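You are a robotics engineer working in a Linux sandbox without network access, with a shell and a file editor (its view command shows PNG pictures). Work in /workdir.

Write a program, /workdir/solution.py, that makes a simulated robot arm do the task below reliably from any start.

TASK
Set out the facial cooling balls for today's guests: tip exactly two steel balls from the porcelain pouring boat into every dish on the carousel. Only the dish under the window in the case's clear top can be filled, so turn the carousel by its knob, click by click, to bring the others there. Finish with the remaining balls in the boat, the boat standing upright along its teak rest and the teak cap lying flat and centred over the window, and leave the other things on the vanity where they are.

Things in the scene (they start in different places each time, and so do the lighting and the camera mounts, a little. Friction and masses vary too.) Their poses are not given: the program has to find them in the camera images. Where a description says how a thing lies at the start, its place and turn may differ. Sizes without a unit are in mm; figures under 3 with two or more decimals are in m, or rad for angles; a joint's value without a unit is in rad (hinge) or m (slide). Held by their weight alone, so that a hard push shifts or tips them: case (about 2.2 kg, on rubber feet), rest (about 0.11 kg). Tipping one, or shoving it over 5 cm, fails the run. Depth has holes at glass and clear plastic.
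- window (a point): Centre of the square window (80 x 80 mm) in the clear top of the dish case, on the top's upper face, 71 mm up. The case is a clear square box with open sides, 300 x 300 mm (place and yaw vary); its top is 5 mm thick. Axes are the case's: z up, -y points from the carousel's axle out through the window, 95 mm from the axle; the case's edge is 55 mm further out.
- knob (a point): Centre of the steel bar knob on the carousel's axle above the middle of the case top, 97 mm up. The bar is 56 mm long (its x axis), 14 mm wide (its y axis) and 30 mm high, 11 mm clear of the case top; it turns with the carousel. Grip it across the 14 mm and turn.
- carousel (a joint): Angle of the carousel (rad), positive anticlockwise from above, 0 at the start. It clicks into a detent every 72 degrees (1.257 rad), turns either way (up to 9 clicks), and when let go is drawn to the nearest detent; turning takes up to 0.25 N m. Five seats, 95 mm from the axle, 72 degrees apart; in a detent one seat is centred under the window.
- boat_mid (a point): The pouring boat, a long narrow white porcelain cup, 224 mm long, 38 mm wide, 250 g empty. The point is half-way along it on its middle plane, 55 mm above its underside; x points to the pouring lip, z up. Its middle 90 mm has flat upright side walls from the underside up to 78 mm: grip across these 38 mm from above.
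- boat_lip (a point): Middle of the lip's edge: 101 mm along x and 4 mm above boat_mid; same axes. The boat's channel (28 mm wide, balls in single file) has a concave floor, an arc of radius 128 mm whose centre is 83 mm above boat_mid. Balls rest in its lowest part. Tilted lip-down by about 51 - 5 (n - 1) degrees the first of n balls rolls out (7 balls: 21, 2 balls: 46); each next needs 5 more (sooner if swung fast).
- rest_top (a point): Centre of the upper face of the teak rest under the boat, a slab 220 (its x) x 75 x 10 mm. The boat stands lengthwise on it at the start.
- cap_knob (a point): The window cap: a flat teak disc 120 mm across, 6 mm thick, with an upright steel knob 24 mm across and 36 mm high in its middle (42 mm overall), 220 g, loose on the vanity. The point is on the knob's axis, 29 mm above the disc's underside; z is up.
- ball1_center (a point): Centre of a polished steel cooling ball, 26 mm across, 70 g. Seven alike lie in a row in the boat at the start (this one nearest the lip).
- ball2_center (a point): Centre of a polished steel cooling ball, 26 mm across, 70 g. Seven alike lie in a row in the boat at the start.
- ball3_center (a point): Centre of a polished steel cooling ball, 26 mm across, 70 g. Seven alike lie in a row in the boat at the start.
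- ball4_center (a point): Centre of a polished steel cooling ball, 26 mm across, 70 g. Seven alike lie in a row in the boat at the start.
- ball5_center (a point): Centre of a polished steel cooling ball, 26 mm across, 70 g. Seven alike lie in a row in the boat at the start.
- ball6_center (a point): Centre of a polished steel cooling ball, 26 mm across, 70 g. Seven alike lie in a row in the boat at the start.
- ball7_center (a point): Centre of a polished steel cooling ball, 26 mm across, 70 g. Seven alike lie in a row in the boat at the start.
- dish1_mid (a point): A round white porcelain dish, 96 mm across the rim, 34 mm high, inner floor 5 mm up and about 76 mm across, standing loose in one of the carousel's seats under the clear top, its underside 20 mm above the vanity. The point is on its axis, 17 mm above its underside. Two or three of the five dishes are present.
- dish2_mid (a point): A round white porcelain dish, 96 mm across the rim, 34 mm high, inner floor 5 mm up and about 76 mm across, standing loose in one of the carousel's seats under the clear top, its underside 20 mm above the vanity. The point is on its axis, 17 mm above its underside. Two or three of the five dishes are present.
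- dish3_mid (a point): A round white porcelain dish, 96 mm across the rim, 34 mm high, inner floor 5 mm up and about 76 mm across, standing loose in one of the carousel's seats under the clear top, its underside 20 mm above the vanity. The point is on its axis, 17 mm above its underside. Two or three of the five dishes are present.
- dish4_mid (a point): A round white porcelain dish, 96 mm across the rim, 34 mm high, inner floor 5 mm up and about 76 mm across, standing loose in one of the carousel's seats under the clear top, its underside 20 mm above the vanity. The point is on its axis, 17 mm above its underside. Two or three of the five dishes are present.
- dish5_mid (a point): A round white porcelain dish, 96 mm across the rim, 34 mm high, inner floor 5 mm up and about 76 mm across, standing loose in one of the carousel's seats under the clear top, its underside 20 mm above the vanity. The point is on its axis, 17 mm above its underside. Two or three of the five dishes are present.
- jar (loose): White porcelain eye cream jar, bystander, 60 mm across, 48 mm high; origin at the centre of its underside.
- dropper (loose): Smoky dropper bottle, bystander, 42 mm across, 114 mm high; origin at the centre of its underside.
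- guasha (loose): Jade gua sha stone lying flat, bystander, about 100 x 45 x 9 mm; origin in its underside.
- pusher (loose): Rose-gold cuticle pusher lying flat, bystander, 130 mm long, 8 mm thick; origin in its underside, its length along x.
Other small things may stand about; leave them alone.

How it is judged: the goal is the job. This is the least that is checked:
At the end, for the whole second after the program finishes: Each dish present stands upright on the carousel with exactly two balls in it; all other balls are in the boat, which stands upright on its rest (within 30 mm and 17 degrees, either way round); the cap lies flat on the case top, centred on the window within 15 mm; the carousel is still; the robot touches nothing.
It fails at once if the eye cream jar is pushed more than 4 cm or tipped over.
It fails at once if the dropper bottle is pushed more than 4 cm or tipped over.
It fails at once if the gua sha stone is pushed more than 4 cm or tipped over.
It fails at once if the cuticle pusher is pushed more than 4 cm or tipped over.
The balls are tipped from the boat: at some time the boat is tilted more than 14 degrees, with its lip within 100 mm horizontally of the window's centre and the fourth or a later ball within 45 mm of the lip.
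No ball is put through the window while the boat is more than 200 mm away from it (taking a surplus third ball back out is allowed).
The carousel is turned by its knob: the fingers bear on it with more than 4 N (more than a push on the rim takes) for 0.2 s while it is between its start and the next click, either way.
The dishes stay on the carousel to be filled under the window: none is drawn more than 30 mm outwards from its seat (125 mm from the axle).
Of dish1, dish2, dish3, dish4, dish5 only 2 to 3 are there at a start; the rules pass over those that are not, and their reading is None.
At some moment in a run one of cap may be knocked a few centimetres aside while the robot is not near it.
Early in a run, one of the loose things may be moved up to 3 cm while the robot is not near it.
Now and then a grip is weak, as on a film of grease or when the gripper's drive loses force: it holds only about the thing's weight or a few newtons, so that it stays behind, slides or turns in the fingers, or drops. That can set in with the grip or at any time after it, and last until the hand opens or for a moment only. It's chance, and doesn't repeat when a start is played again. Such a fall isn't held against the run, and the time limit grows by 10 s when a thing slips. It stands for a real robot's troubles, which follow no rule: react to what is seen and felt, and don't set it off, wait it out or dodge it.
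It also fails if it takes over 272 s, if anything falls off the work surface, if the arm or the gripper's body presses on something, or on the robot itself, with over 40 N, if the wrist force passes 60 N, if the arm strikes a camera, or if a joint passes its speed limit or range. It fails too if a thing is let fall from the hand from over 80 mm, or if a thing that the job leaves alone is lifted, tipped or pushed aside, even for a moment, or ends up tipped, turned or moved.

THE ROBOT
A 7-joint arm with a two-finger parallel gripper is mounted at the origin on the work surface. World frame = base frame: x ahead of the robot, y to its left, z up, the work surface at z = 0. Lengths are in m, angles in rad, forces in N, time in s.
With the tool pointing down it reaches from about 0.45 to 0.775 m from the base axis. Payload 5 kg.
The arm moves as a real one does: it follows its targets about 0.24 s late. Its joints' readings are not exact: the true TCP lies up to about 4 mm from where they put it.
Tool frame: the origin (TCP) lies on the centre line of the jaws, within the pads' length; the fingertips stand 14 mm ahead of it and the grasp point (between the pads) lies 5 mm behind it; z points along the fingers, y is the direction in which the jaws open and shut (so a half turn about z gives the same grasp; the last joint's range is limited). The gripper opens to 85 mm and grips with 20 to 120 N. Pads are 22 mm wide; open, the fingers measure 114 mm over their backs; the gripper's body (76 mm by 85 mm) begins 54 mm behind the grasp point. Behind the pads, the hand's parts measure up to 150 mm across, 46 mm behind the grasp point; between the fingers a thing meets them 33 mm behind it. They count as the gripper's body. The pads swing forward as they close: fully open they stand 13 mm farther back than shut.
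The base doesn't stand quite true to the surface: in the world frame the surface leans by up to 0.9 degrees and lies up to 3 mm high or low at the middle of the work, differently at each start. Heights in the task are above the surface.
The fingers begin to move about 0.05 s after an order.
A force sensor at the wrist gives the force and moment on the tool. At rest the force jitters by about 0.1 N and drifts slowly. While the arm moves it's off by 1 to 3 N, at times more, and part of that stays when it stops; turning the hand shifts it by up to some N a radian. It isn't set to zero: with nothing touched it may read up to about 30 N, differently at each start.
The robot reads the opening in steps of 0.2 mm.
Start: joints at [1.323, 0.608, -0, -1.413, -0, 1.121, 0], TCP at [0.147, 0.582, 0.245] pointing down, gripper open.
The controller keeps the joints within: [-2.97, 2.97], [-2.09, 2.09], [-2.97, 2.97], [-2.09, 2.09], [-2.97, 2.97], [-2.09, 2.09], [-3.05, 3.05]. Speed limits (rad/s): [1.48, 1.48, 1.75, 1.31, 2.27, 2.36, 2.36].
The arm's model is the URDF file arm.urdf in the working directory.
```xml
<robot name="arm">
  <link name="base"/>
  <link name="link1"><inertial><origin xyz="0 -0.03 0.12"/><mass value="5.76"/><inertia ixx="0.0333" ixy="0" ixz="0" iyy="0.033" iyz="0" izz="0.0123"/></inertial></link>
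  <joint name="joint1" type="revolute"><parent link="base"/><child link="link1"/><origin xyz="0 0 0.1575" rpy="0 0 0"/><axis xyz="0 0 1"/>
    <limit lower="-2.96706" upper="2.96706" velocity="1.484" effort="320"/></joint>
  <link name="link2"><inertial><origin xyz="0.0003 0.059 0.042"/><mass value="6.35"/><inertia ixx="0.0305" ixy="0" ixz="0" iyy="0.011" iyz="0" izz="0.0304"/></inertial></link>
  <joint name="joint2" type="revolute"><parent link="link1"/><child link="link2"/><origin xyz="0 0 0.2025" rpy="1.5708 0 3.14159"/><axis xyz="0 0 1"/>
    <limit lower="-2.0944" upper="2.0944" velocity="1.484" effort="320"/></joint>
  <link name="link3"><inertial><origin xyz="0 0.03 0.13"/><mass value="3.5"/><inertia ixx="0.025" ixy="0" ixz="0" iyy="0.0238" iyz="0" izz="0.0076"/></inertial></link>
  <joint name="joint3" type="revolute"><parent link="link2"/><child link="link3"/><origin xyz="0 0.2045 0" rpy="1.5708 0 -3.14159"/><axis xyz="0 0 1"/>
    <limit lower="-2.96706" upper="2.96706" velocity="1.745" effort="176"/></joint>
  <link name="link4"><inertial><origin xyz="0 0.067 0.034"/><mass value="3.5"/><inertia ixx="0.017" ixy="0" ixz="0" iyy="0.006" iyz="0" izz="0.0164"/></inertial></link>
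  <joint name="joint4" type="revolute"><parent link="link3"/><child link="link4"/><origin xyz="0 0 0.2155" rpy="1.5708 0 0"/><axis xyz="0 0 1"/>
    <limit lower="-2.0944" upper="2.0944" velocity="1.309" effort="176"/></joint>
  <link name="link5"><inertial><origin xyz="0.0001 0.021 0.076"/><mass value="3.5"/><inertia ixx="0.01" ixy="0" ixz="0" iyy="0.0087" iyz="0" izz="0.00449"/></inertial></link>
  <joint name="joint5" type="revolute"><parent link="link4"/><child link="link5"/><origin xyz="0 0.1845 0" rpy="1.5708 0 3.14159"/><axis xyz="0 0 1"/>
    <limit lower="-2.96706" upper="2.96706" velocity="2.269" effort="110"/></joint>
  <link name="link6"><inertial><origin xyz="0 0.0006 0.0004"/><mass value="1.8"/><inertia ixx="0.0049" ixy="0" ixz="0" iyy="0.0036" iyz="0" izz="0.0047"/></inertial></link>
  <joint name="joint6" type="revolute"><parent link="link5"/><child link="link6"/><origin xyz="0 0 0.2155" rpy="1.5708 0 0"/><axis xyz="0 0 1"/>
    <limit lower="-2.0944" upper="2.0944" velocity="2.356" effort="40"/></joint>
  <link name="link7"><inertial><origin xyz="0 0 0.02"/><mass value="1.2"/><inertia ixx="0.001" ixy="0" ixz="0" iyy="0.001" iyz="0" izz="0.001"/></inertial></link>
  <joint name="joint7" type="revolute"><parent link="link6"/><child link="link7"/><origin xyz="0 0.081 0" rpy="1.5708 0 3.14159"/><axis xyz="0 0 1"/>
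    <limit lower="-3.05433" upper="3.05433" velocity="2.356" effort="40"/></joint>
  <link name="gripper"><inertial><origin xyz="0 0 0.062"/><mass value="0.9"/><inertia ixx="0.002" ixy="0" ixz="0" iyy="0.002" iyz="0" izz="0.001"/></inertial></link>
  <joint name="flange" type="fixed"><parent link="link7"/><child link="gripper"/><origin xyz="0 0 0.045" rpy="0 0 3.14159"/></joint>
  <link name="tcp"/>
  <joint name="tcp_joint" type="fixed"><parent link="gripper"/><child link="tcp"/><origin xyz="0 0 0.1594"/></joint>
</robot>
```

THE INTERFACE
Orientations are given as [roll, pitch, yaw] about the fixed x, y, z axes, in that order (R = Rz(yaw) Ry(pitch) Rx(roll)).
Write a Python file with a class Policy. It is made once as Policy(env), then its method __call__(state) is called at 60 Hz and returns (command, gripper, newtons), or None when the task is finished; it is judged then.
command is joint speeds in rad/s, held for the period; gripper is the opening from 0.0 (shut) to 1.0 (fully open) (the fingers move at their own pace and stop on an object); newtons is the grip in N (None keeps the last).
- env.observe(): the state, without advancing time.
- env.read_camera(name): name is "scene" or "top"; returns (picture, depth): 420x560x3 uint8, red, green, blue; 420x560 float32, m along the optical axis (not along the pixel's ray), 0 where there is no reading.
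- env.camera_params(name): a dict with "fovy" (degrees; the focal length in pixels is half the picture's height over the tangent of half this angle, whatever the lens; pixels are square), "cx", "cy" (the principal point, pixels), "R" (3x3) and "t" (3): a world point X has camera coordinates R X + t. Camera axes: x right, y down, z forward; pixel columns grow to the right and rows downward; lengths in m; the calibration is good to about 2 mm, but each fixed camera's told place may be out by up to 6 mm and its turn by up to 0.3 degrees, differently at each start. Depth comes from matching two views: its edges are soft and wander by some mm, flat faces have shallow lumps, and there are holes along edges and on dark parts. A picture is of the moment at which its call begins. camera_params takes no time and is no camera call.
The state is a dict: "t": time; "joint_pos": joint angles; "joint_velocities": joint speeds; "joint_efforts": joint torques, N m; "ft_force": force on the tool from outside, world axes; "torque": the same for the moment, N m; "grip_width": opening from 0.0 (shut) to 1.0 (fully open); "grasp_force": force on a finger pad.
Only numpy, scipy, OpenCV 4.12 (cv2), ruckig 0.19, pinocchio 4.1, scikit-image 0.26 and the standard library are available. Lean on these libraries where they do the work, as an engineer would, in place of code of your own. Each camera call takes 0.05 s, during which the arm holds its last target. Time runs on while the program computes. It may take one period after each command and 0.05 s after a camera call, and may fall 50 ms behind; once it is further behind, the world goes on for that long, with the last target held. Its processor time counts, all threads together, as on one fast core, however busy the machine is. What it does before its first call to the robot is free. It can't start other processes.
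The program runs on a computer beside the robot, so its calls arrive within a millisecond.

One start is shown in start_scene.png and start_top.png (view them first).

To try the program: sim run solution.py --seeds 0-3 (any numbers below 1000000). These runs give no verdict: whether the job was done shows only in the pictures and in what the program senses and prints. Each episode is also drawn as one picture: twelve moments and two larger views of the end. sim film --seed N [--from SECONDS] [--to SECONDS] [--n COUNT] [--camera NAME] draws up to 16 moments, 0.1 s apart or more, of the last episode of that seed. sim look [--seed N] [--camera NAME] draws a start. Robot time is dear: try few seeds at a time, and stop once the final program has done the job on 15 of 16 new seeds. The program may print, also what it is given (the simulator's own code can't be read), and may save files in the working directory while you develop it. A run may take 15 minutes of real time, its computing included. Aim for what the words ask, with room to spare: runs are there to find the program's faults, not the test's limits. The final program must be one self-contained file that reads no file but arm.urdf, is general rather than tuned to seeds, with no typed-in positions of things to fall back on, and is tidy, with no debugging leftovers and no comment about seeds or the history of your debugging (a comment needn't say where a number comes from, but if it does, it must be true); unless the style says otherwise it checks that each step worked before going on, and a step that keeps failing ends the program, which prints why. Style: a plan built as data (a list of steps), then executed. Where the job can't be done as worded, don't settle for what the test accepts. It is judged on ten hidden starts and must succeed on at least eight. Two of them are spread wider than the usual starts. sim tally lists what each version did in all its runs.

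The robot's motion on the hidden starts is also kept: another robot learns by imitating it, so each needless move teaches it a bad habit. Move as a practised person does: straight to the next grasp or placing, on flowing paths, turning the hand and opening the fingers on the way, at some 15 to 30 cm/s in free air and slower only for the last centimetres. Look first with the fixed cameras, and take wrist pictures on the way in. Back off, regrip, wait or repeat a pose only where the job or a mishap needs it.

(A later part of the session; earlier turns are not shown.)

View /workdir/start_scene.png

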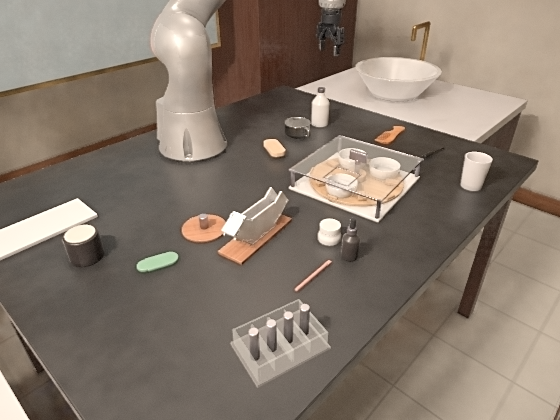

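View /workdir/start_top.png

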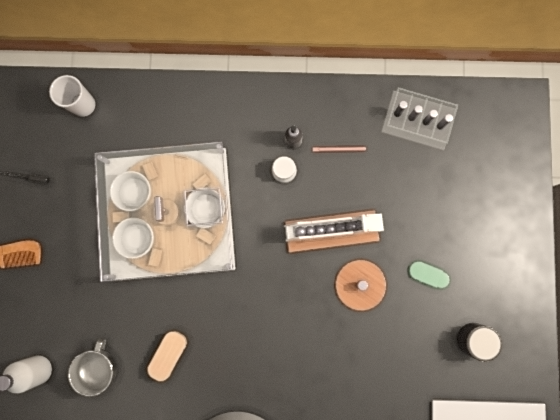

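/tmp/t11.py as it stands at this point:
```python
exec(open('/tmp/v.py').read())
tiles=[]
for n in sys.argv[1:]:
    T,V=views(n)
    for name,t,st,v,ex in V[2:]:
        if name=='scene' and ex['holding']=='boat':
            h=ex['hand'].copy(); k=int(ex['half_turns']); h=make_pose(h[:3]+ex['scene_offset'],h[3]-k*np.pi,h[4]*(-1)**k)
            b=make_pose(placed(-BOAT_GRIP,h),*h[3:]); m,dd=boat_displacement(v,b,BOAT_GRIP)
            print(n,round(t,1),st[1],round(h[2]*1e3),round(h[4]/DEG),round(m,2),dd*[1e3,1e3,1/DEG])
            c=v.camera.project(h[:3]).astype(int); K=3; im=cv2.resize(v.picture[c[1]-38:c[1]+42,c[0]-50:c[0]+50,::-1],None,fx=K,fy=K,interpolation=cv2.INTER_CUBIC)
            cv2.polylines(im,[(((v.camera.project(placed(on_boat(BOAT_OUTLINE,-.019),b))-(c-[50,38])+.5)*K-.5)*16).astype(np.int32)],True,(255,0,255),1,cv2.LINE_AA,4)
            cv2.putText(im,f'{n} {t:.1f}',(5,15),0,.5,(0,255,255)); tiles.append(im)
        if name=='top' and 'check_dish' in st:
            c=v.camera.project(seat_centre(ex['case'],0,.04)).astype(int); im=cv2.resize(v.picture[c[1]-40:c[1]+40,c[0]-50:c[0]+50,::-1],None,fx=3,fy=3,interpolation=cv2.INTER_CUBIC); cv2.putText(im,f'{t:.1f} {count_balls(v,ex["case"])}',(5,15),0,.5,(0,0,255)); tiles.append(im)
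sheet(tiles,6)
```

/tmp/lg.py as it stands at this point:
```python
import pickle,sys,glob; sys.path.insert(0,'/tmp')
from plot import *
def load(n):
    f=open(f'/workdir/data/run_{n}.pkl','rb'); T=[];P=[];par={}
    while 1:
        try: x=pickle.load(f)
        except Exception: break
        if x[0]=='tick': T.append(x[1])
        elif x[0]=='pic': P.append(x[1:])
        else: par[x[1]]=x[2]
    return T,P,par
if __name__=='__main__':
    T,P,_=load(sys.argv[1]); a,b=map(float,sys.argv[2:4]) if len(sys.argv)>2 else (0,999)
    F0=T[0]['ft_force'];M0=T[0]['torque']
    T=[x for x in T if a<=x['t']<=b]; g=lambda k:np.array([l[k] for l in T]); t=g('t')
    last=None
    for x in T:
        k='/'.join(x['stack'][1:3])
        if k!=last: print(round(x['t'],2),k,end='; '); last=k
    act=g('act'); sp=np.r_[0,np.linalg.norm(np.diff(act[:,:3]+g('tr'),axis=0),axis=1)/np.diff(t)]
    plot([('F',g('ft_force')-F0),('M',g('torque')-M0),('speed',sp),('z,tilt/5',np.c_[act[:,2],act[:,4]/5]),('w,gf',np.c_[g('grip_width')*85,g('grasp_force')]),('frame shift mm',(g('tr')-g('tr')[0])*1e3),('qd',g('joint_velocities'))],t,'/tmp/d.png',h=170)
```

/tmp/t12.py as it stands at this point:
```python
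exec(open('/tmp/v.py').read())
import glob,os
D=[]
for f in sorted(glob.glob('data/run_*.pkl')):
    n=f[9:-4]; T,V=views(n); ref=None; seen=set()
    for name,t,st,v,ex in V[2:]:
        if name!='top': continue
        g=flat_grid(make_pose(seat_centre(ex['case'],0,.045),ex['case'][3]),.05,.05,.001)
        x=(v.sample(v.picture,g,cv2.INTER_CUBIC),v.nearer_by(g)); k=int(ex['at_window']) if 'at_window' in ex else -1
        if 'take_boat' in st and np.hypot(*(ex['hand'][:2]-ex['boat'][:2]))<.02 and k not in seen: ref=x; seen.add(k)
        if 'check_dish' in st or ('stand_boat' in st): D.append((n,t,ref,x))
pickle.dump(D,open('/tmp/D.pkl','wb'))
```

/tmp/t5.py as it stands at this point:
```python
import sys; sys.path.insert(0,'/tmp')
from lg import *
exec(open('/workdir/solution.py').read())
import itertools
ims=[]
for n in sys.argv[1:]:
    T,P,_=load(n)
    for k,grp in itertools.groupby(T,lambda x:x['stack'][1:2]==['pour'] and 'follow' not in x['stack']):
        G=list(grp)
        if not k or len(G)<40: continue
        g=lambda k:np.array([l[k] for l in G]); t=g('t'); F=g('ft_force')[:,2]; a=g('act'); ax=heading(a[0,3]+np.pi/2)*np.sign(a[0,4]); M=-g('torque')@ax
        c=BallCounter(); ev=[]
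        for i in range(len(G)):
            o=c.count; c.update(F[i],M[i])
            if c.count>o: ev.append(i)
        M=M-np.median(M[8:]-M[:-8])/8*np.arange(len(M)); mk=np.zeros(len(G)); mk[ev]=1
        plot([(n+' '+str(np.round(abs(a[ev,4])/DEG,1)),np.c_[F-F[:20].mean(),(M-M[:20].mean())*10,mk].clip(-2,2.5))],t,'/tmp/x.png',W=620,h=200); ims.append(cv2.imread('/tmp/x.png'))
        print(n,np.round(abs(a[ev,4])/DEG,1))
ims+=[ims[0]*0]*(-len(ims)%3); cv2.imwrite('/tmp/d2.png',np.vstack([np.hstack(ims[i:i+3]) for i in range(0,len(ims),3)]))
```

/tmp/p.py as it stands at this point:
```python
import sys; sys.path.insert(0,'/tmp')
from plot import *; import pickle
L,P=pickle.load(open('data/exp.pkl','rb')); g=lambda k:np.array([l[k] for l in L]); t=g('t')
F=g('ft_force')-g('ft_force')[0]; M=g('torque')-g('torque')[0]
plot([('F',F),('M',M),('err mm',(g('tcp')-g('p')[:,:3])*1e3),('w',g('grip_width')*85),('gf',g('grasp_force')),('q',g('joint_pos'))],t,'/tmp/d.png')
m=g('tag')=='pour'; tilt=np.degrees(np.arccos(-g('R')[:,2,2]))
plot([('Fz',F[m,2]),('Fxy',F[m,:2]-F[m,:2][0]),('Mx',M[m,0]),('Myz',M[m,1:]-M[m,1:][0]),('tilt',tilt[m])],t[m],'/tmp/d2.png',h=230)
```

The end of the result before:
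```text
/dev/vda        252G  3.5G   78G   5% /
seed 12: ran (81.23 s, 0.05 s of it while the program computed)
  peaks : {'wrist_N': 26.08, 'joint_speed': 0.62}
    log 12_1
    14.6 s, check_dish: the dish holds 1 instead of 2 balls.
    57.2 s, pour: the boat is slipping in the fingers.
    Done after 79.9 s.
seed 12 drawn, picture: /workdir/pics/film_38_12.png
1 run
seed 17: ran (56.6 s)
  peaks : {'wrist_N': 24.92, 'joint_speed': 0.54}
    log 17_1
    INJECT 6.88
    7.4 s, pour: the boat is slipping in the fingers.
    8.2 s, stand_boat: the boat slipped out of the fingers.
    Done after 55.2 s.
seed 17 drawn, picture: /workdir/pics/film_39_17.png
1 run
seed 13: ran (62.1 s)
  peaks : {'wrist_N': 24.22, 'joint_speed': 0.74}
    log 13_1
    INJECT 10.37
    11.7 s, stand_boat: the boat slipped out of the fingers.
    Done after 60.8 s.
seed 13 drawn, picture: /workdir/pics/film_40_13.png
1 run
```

```bash
cd /workdir; python /tmp/t11.py 12_1 | head -8; cp /tmp/d.png /tmp/d3.png; python /tmp/lg.py 12_1 7 26; sim film --seed 17 --from 6.8 --to 15 --n 16 --camera scene; sim film --seed 13 --from 10.2 --to 19 --n 16 --camera scene
```

View /tmp/d3.png

View /tmp/d.png

```text
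12_1 5.9 pour 89 0 0.76 [10.  4.  2.]
12_1 7.8 pour 146 15 0.72 [6. 4. 1.]
12_1 10.8 pour 149 13 0.69 [ 4.  6. -1.]
12_1 12.4 stand_boat 120 0 0.74 [10.  6.  0.]
7.0 pour/carry; 7.78 pour; 10.8 stand_boat/carry; 12.95 stand_boat/touch_down; 13.82 stand_boat/release; 14.03 check_dish/wait; 14.63 take_boat/reach; 14.9 take_boat/pinch; 15.93 pour/carry; 18.33 pour; 20.98 stand_boat/carry; 23.23 stand_boat/touch_down; 23.95 stand_boat/release; 24.17 turn_carousel/reach; picture: /workdir/pics/part_0_17.png
picture: /workdir/pics/part_1_13.png
Traceback (most recent call last):
  File "/tmp/t11.py", line 14, in <module>
    c=v.camera.project(seat_centre(ex['case'],0,.04)).astype(int); im=cv2.resize(v.picture[c[1]-40:c[1]+40,c[0]-50:c[0]+50,::-1],None,fx=3,fy=3,interpolation=cv2.INTER_CUBIC); cv2.putText(im,f'{t:.1f} {count_balls(v,ex["case"])}',(5,15),0,.5,(0,0,255)); tiles.append(im)
                                                                                                                                                                                                          ^^^^^^^^^^^
NameError: name 'count_balls' is not defined
```

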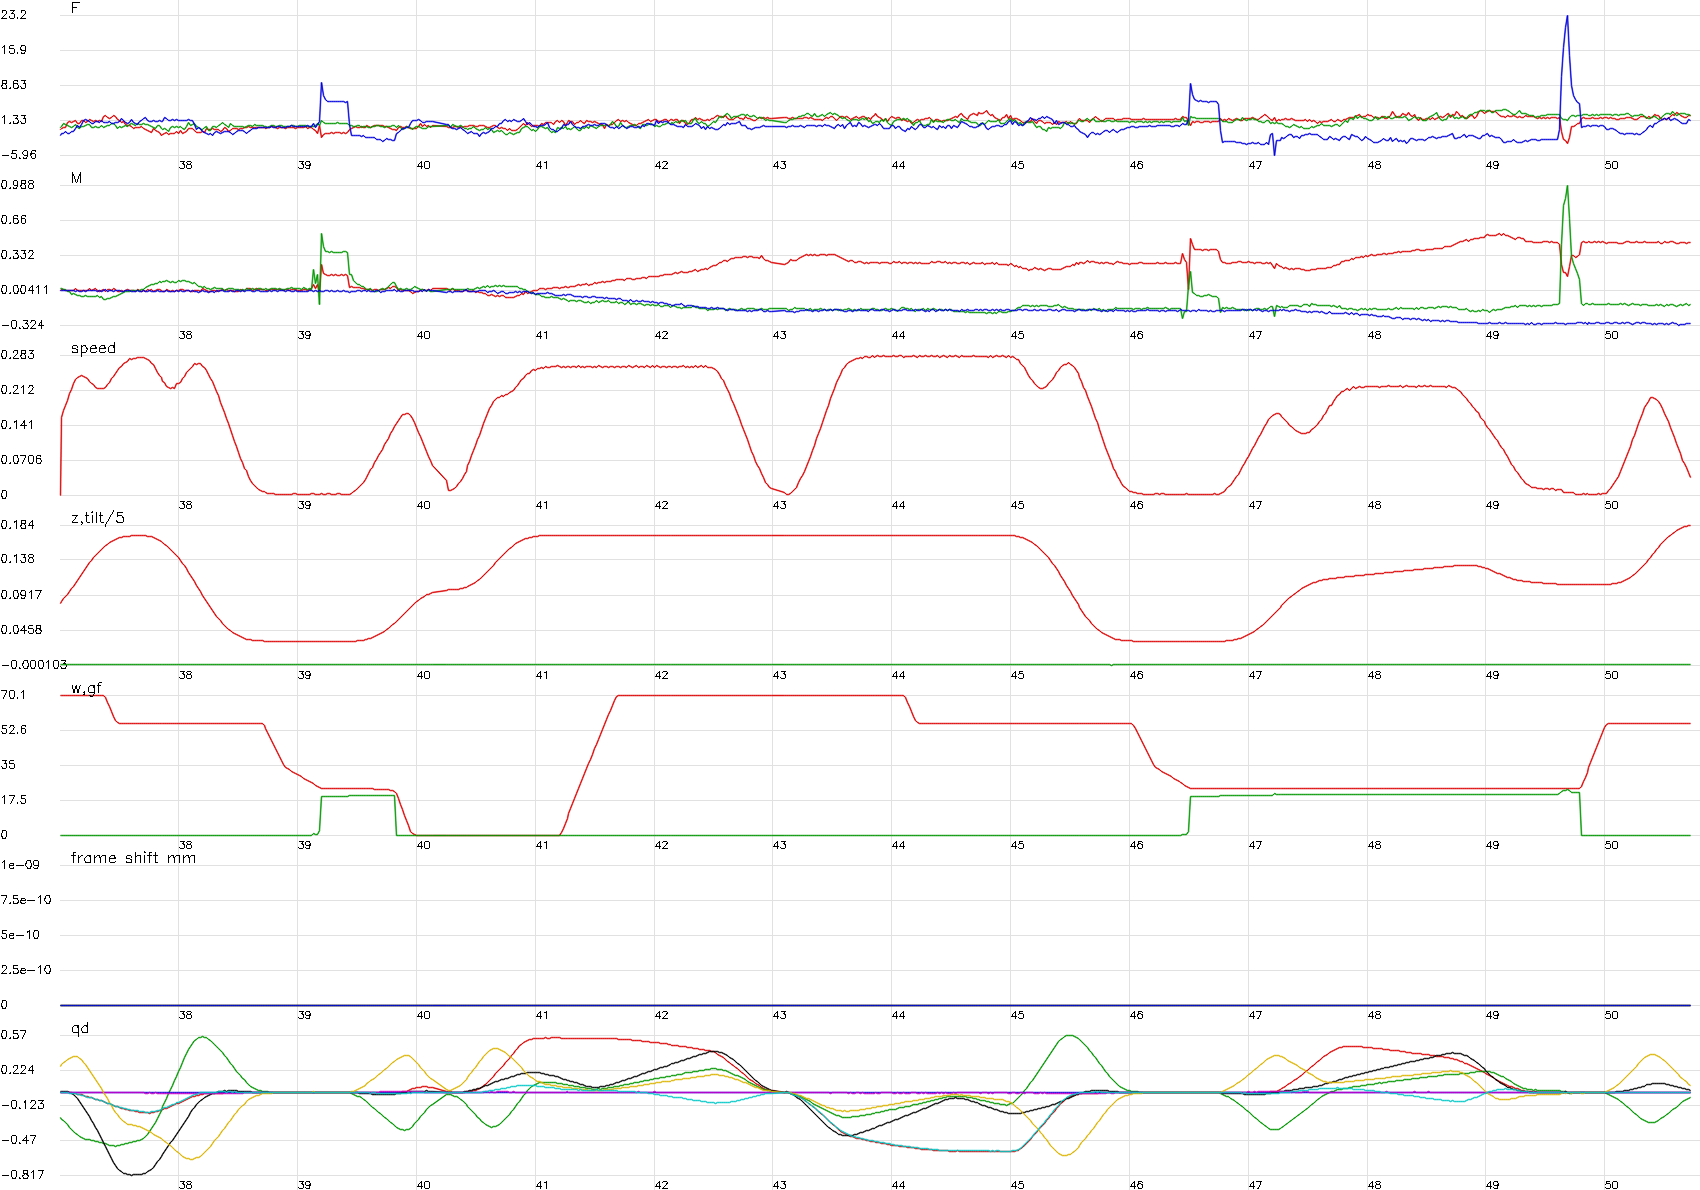

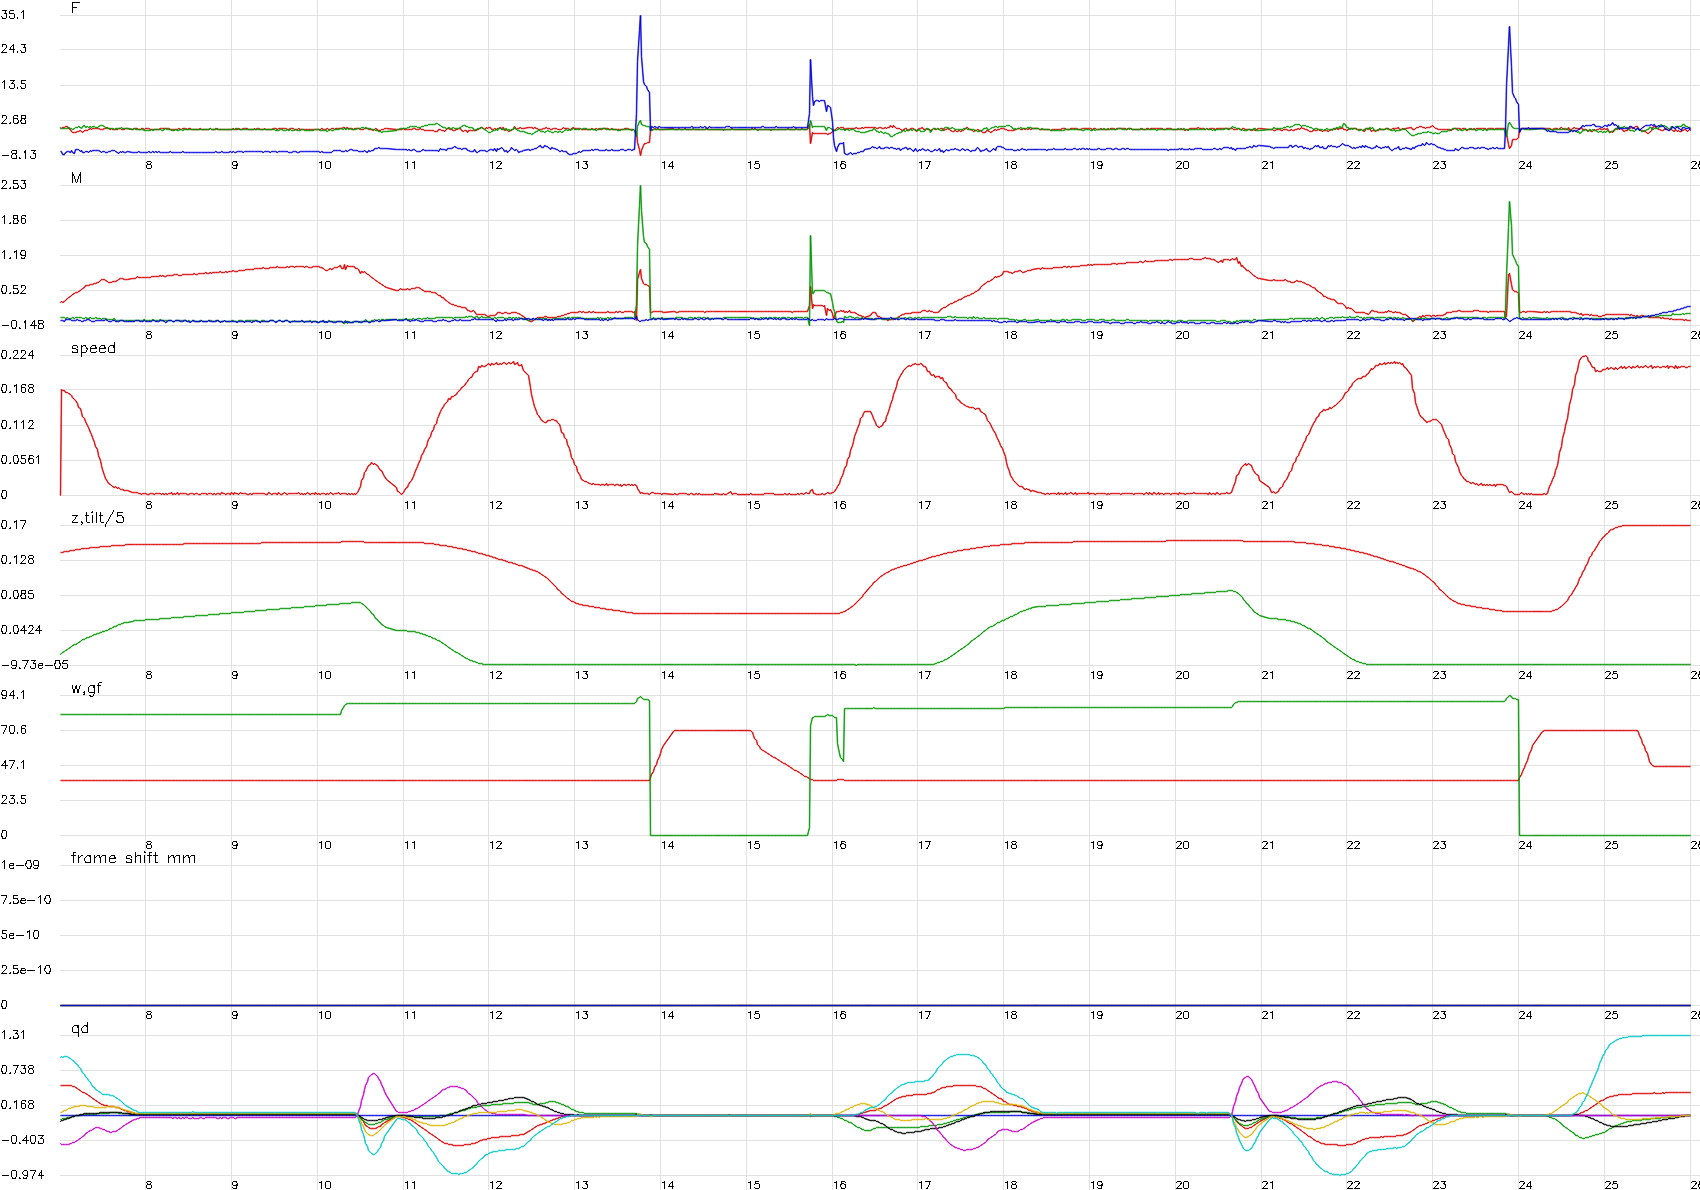

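View /workdir/pics/part_0_17.png

View /workdir/pics/part_1_13.png

```bash
cd /workdir; cat > /tmp/seg.py <<'E'
import sys; sys.path.insert(0,'/tmp')
from lg import *
import itertools,os
S=pickle.load(open('/tmp/S.pkl','rb')) if os.path.exists('/tmp/S.pkl') else {}
for f in sorted(glob.glob('data/run_*.pkl')):
    n=f[9:-4]
    if (n,0) in S: continue
    T,P,_=load(n); j=0
    for k,grp in itertools.groupby(T,lambda x:x['stack'][1:]==['pour']):
        G=list(grp)[1:]
        if not k or len(G)<40: continue
        G=G[:-20]
        g=lambda k:np.array([l[k] for l in G]); a=g('act'); y=a[0,3]+np.pi/2; ax=np.array([np.cos(y),np.sin(y),0])*np.sign(a[0,4])
        S[n,j]=(g('t'),g('ft_force')[:,2],-g('torque')@ax,abs(np.degrees(a[:,4]))); j+=1
pickle.dump(S,open('/tmp/S.pkl','wb'))
E
python /tmp/seg.py; cat > /tmp/t15.py <<'E'
import sys; sys.path.insert(0,'/tmp')
from lg import *
exec(open('/workdir/solution.py').read())
S=pickle.load(open('/tmp/S.pkl','rb')); np.set_printoptions(precision=2,suppress=True,linewidth=200)
# step/dip statistics away from and at events
Q=[];E=[]
for k,(t,F,M,a) in S.items():
    c=BallCounter(); ev=[]
    for i in range(len(t)):
        o=c.count; c.update(F[i],M[i])
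        if c.count>o: ev.append(i)
    print(k,a[ev].round(1),len(t)-np.array(ev),end=' | ')
    tr=np.median(M[8:]-M[:-8])/8; L=M-tr*np.arange(len(M))
    def feat(i): return F[i-2:i+1].mean()-F[i-23:i-9].mean(), np.median(L[i-23:i-9])-L[i-7:i+1].min()
    for i in range(24,len(t)):
        if all(i<e-6 or i>e+24 for e in ev): Q.append((*feat(i),a[i]))
    for e in ev:
        if e>24: E.append((*max((feat(i) for i in range(e,min(e+4,len(t)))),key=lambda x:x[0]),a[e]))
Q=np.array(Q);E=np.array(E); im=np.full((600,900,3),255,np.uint8)
for X,c,r in((Q,(0,0,0),1),(E,(0,0,255),3)):
    for s,d,a in X: cv2.circle(im,(int(300+s*500),int(500-d*4500)),r,c if a<38 else (255,0,0) if r==3 else c,-1)
for s in np.arange(-.5,1.2,.1): cv2.putText(im,f'{s:.1f}',(int(290+s*500),590),0,.4,(0,0,0))
for d in np.arange(0,.11,.01): cv2.putText(im,f'{d:.2f}',(0,int(504-d*4500)),0,.4,(0,0,0))
cv2.polylines(im,[np.array([(300+s*500,500-d*4500) for s,d in((.32,.11),(.32,.05),(.72,0))]).astype(np.int32)],False,(0,160,0))
t,F,M,a=S['12_1',0]; plot([('F',F[-60:]),('M',M[-60:])],t[-60:],'/tmp/x.png',W=900,h=160)
cv2.imwrite('/tmp/d2.png',np.vstack([im,cv2.imread('/tmp/x.png')]))
E
python /tmp/t15.py
```

View /tmp/d2.png

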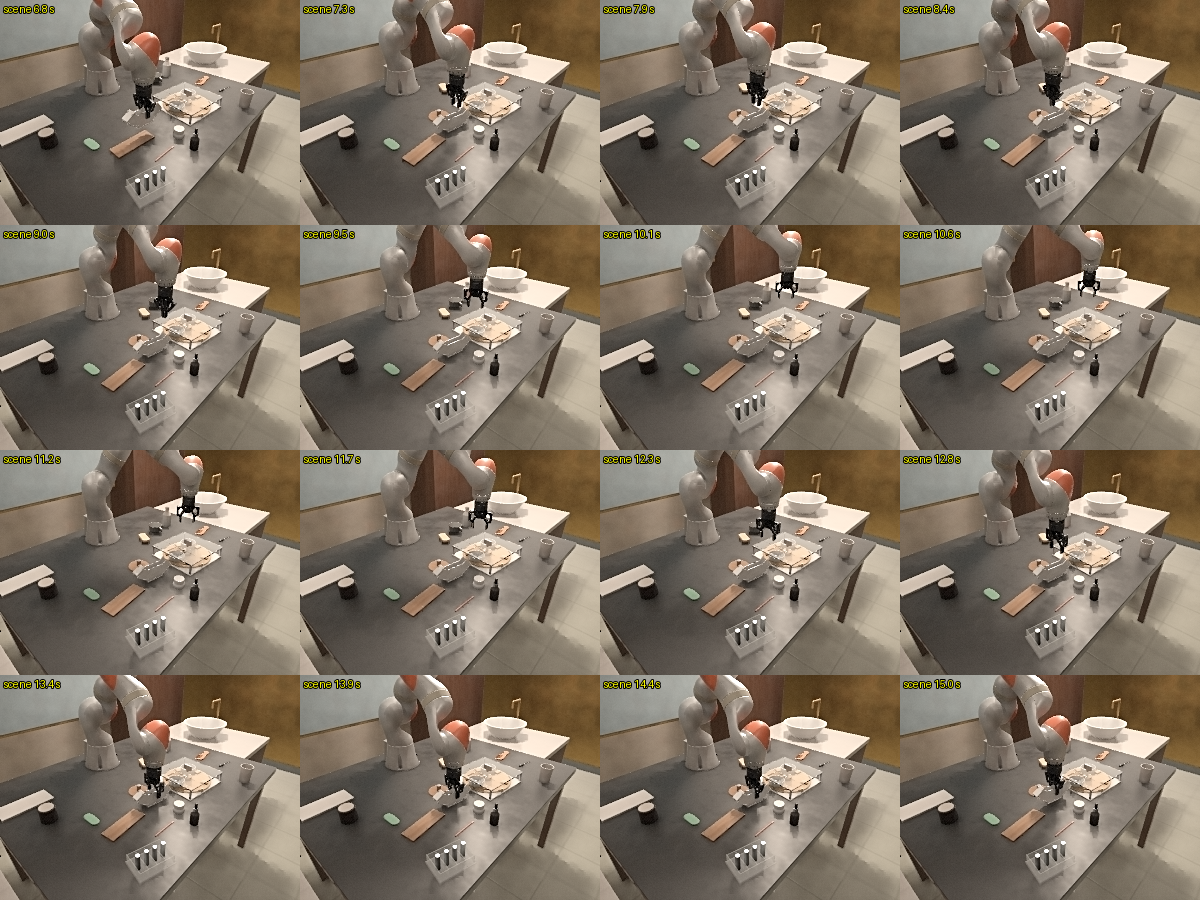

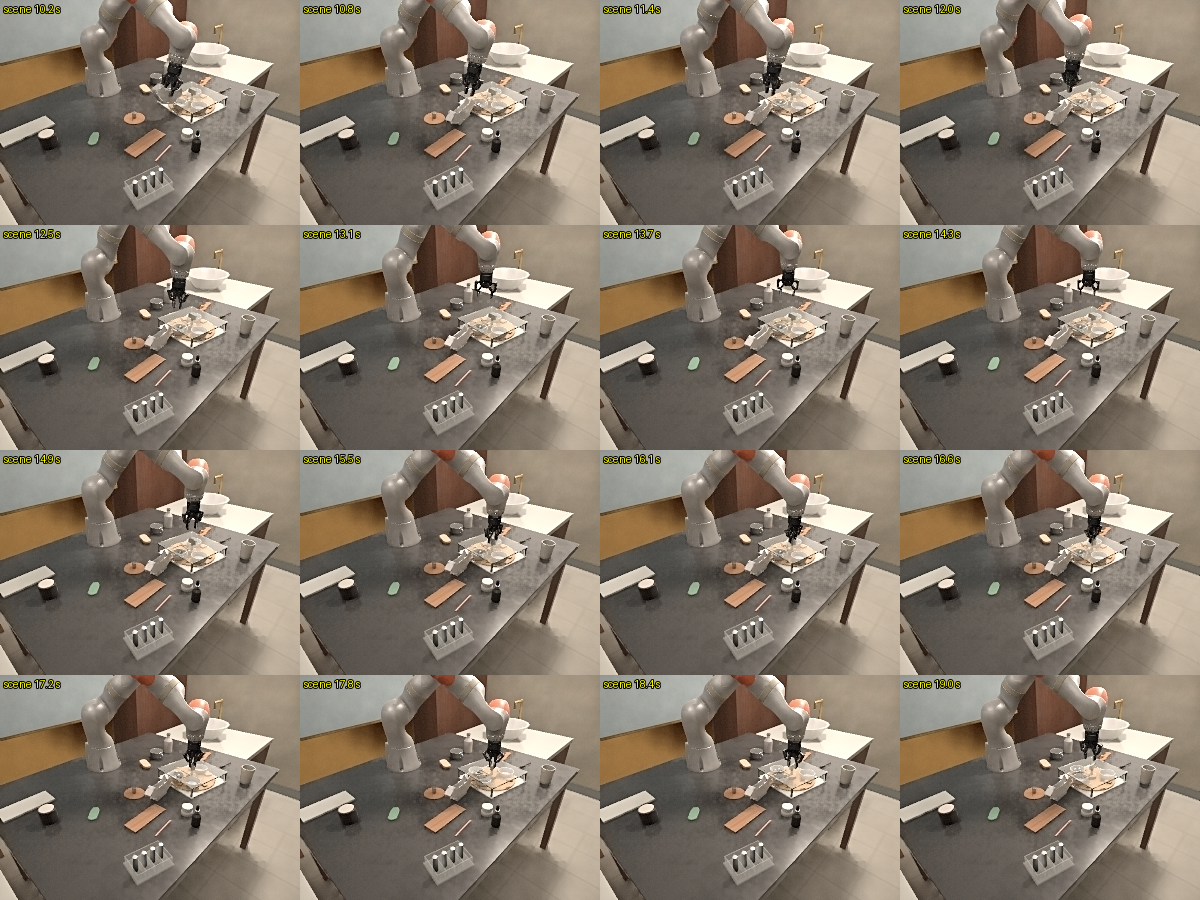

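```text
('10_0', 0) [20.  25.1] [126   4] | ('10_0', 1) [29.8 34.8] [124   4] | ('10_0', 2) [39.7 46. ] [154   4] | ('11_0', 0) [20.7 25.6] [121   4] | ('11_0', 1) [29.9 35.1] [129   4] | ('11_0', 2) [40.2 46.2] [149   5] | ('12_0', 0) [21.5 23.9] [61  4] | ('12_0', 1) [30.] [4] | ('12_0', 2) [35.6] [91] | ('12_1', 0) [21.1 21.6] [15  4] | ('12_1', 1) [25.7] [4] | ('12_1', 2) [30.2 35.3] [125   4] | ('12_1', 3) [40.  46.3] [155   4] | ('13_0', 0) [20.7 25.5] [121   4] | ('13_0', 1) [30.1 35.1] [124   4] | ('13_0', 2) [40.  46.2] [153   4] | ('13_1', 0) [20.9 21.5] [19  4] | ('13_1', 1) [29.8 34.7] [122   4] | ('13_1', 2) [39.9 46.2] [154   4] | ('14_0', 0) [20.7 26.4] [142   4] | ('14_0', 1) [30.2 35.2] [124   4] | ('15_0', 0) [20.9 25.4] [112   4] | ('15_0', 1) [29.8 34.7] [121   4] | ('16_0', 0) [20.6 25.3] [117   4] | ('16_0', 1) [29.7 34.7] [122   4] | ('17_0', 0) [20.  25.6] [140   4] | ('17_0', 1) [29.6 35. ] [134   4] | ('17_1', 0) [20.1 25.9] [142   4] | ('17_1', 1) [29.7 34.7] [124   4] | ('3_0', 0) [20.2 25.4] [129   4] | ('3_0', 1) [29.5 34.7] [129   4] | ('3_0', 2) [39.8 46. ] [152   4] | ('4_0', 0) [21.1 24.5] [86  4] | ('4_0', 1) [30.2 35.5] [131   4] | ('4_0', 2) [40.1 46.2] [151   4] | ('5_0', 0) [21.6 22.9] [36  4] | ('5_0', 1) [30.4 35.7] [131   4] | ('6_0', 0) [20.4 24.9] [112   4] | ('6_0', 1) [30. 35.] [123   4] | ('6_0', 2) [40.  46.2] [152   4] | ('7_0', 0) [20.9 25.6] [116   4] | ('7_0', 1) [30.3 35.6] [131   4] | ('7_0', 2) [40.  46.2] [152   4] | ('8_0', 0) [20.5 24.7] [107   4] | ('8_0', 1) [29.6 34.6] [124   4] | ('8_0', 2) [39.7 45.8] [152   4] | ('9_0', 0) [21.  25.3] [108   4] | ('9_0', 1) [30.  35.3] [132   4] | ('9_0', 2) [39.8 46.1] [156   4] |
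```

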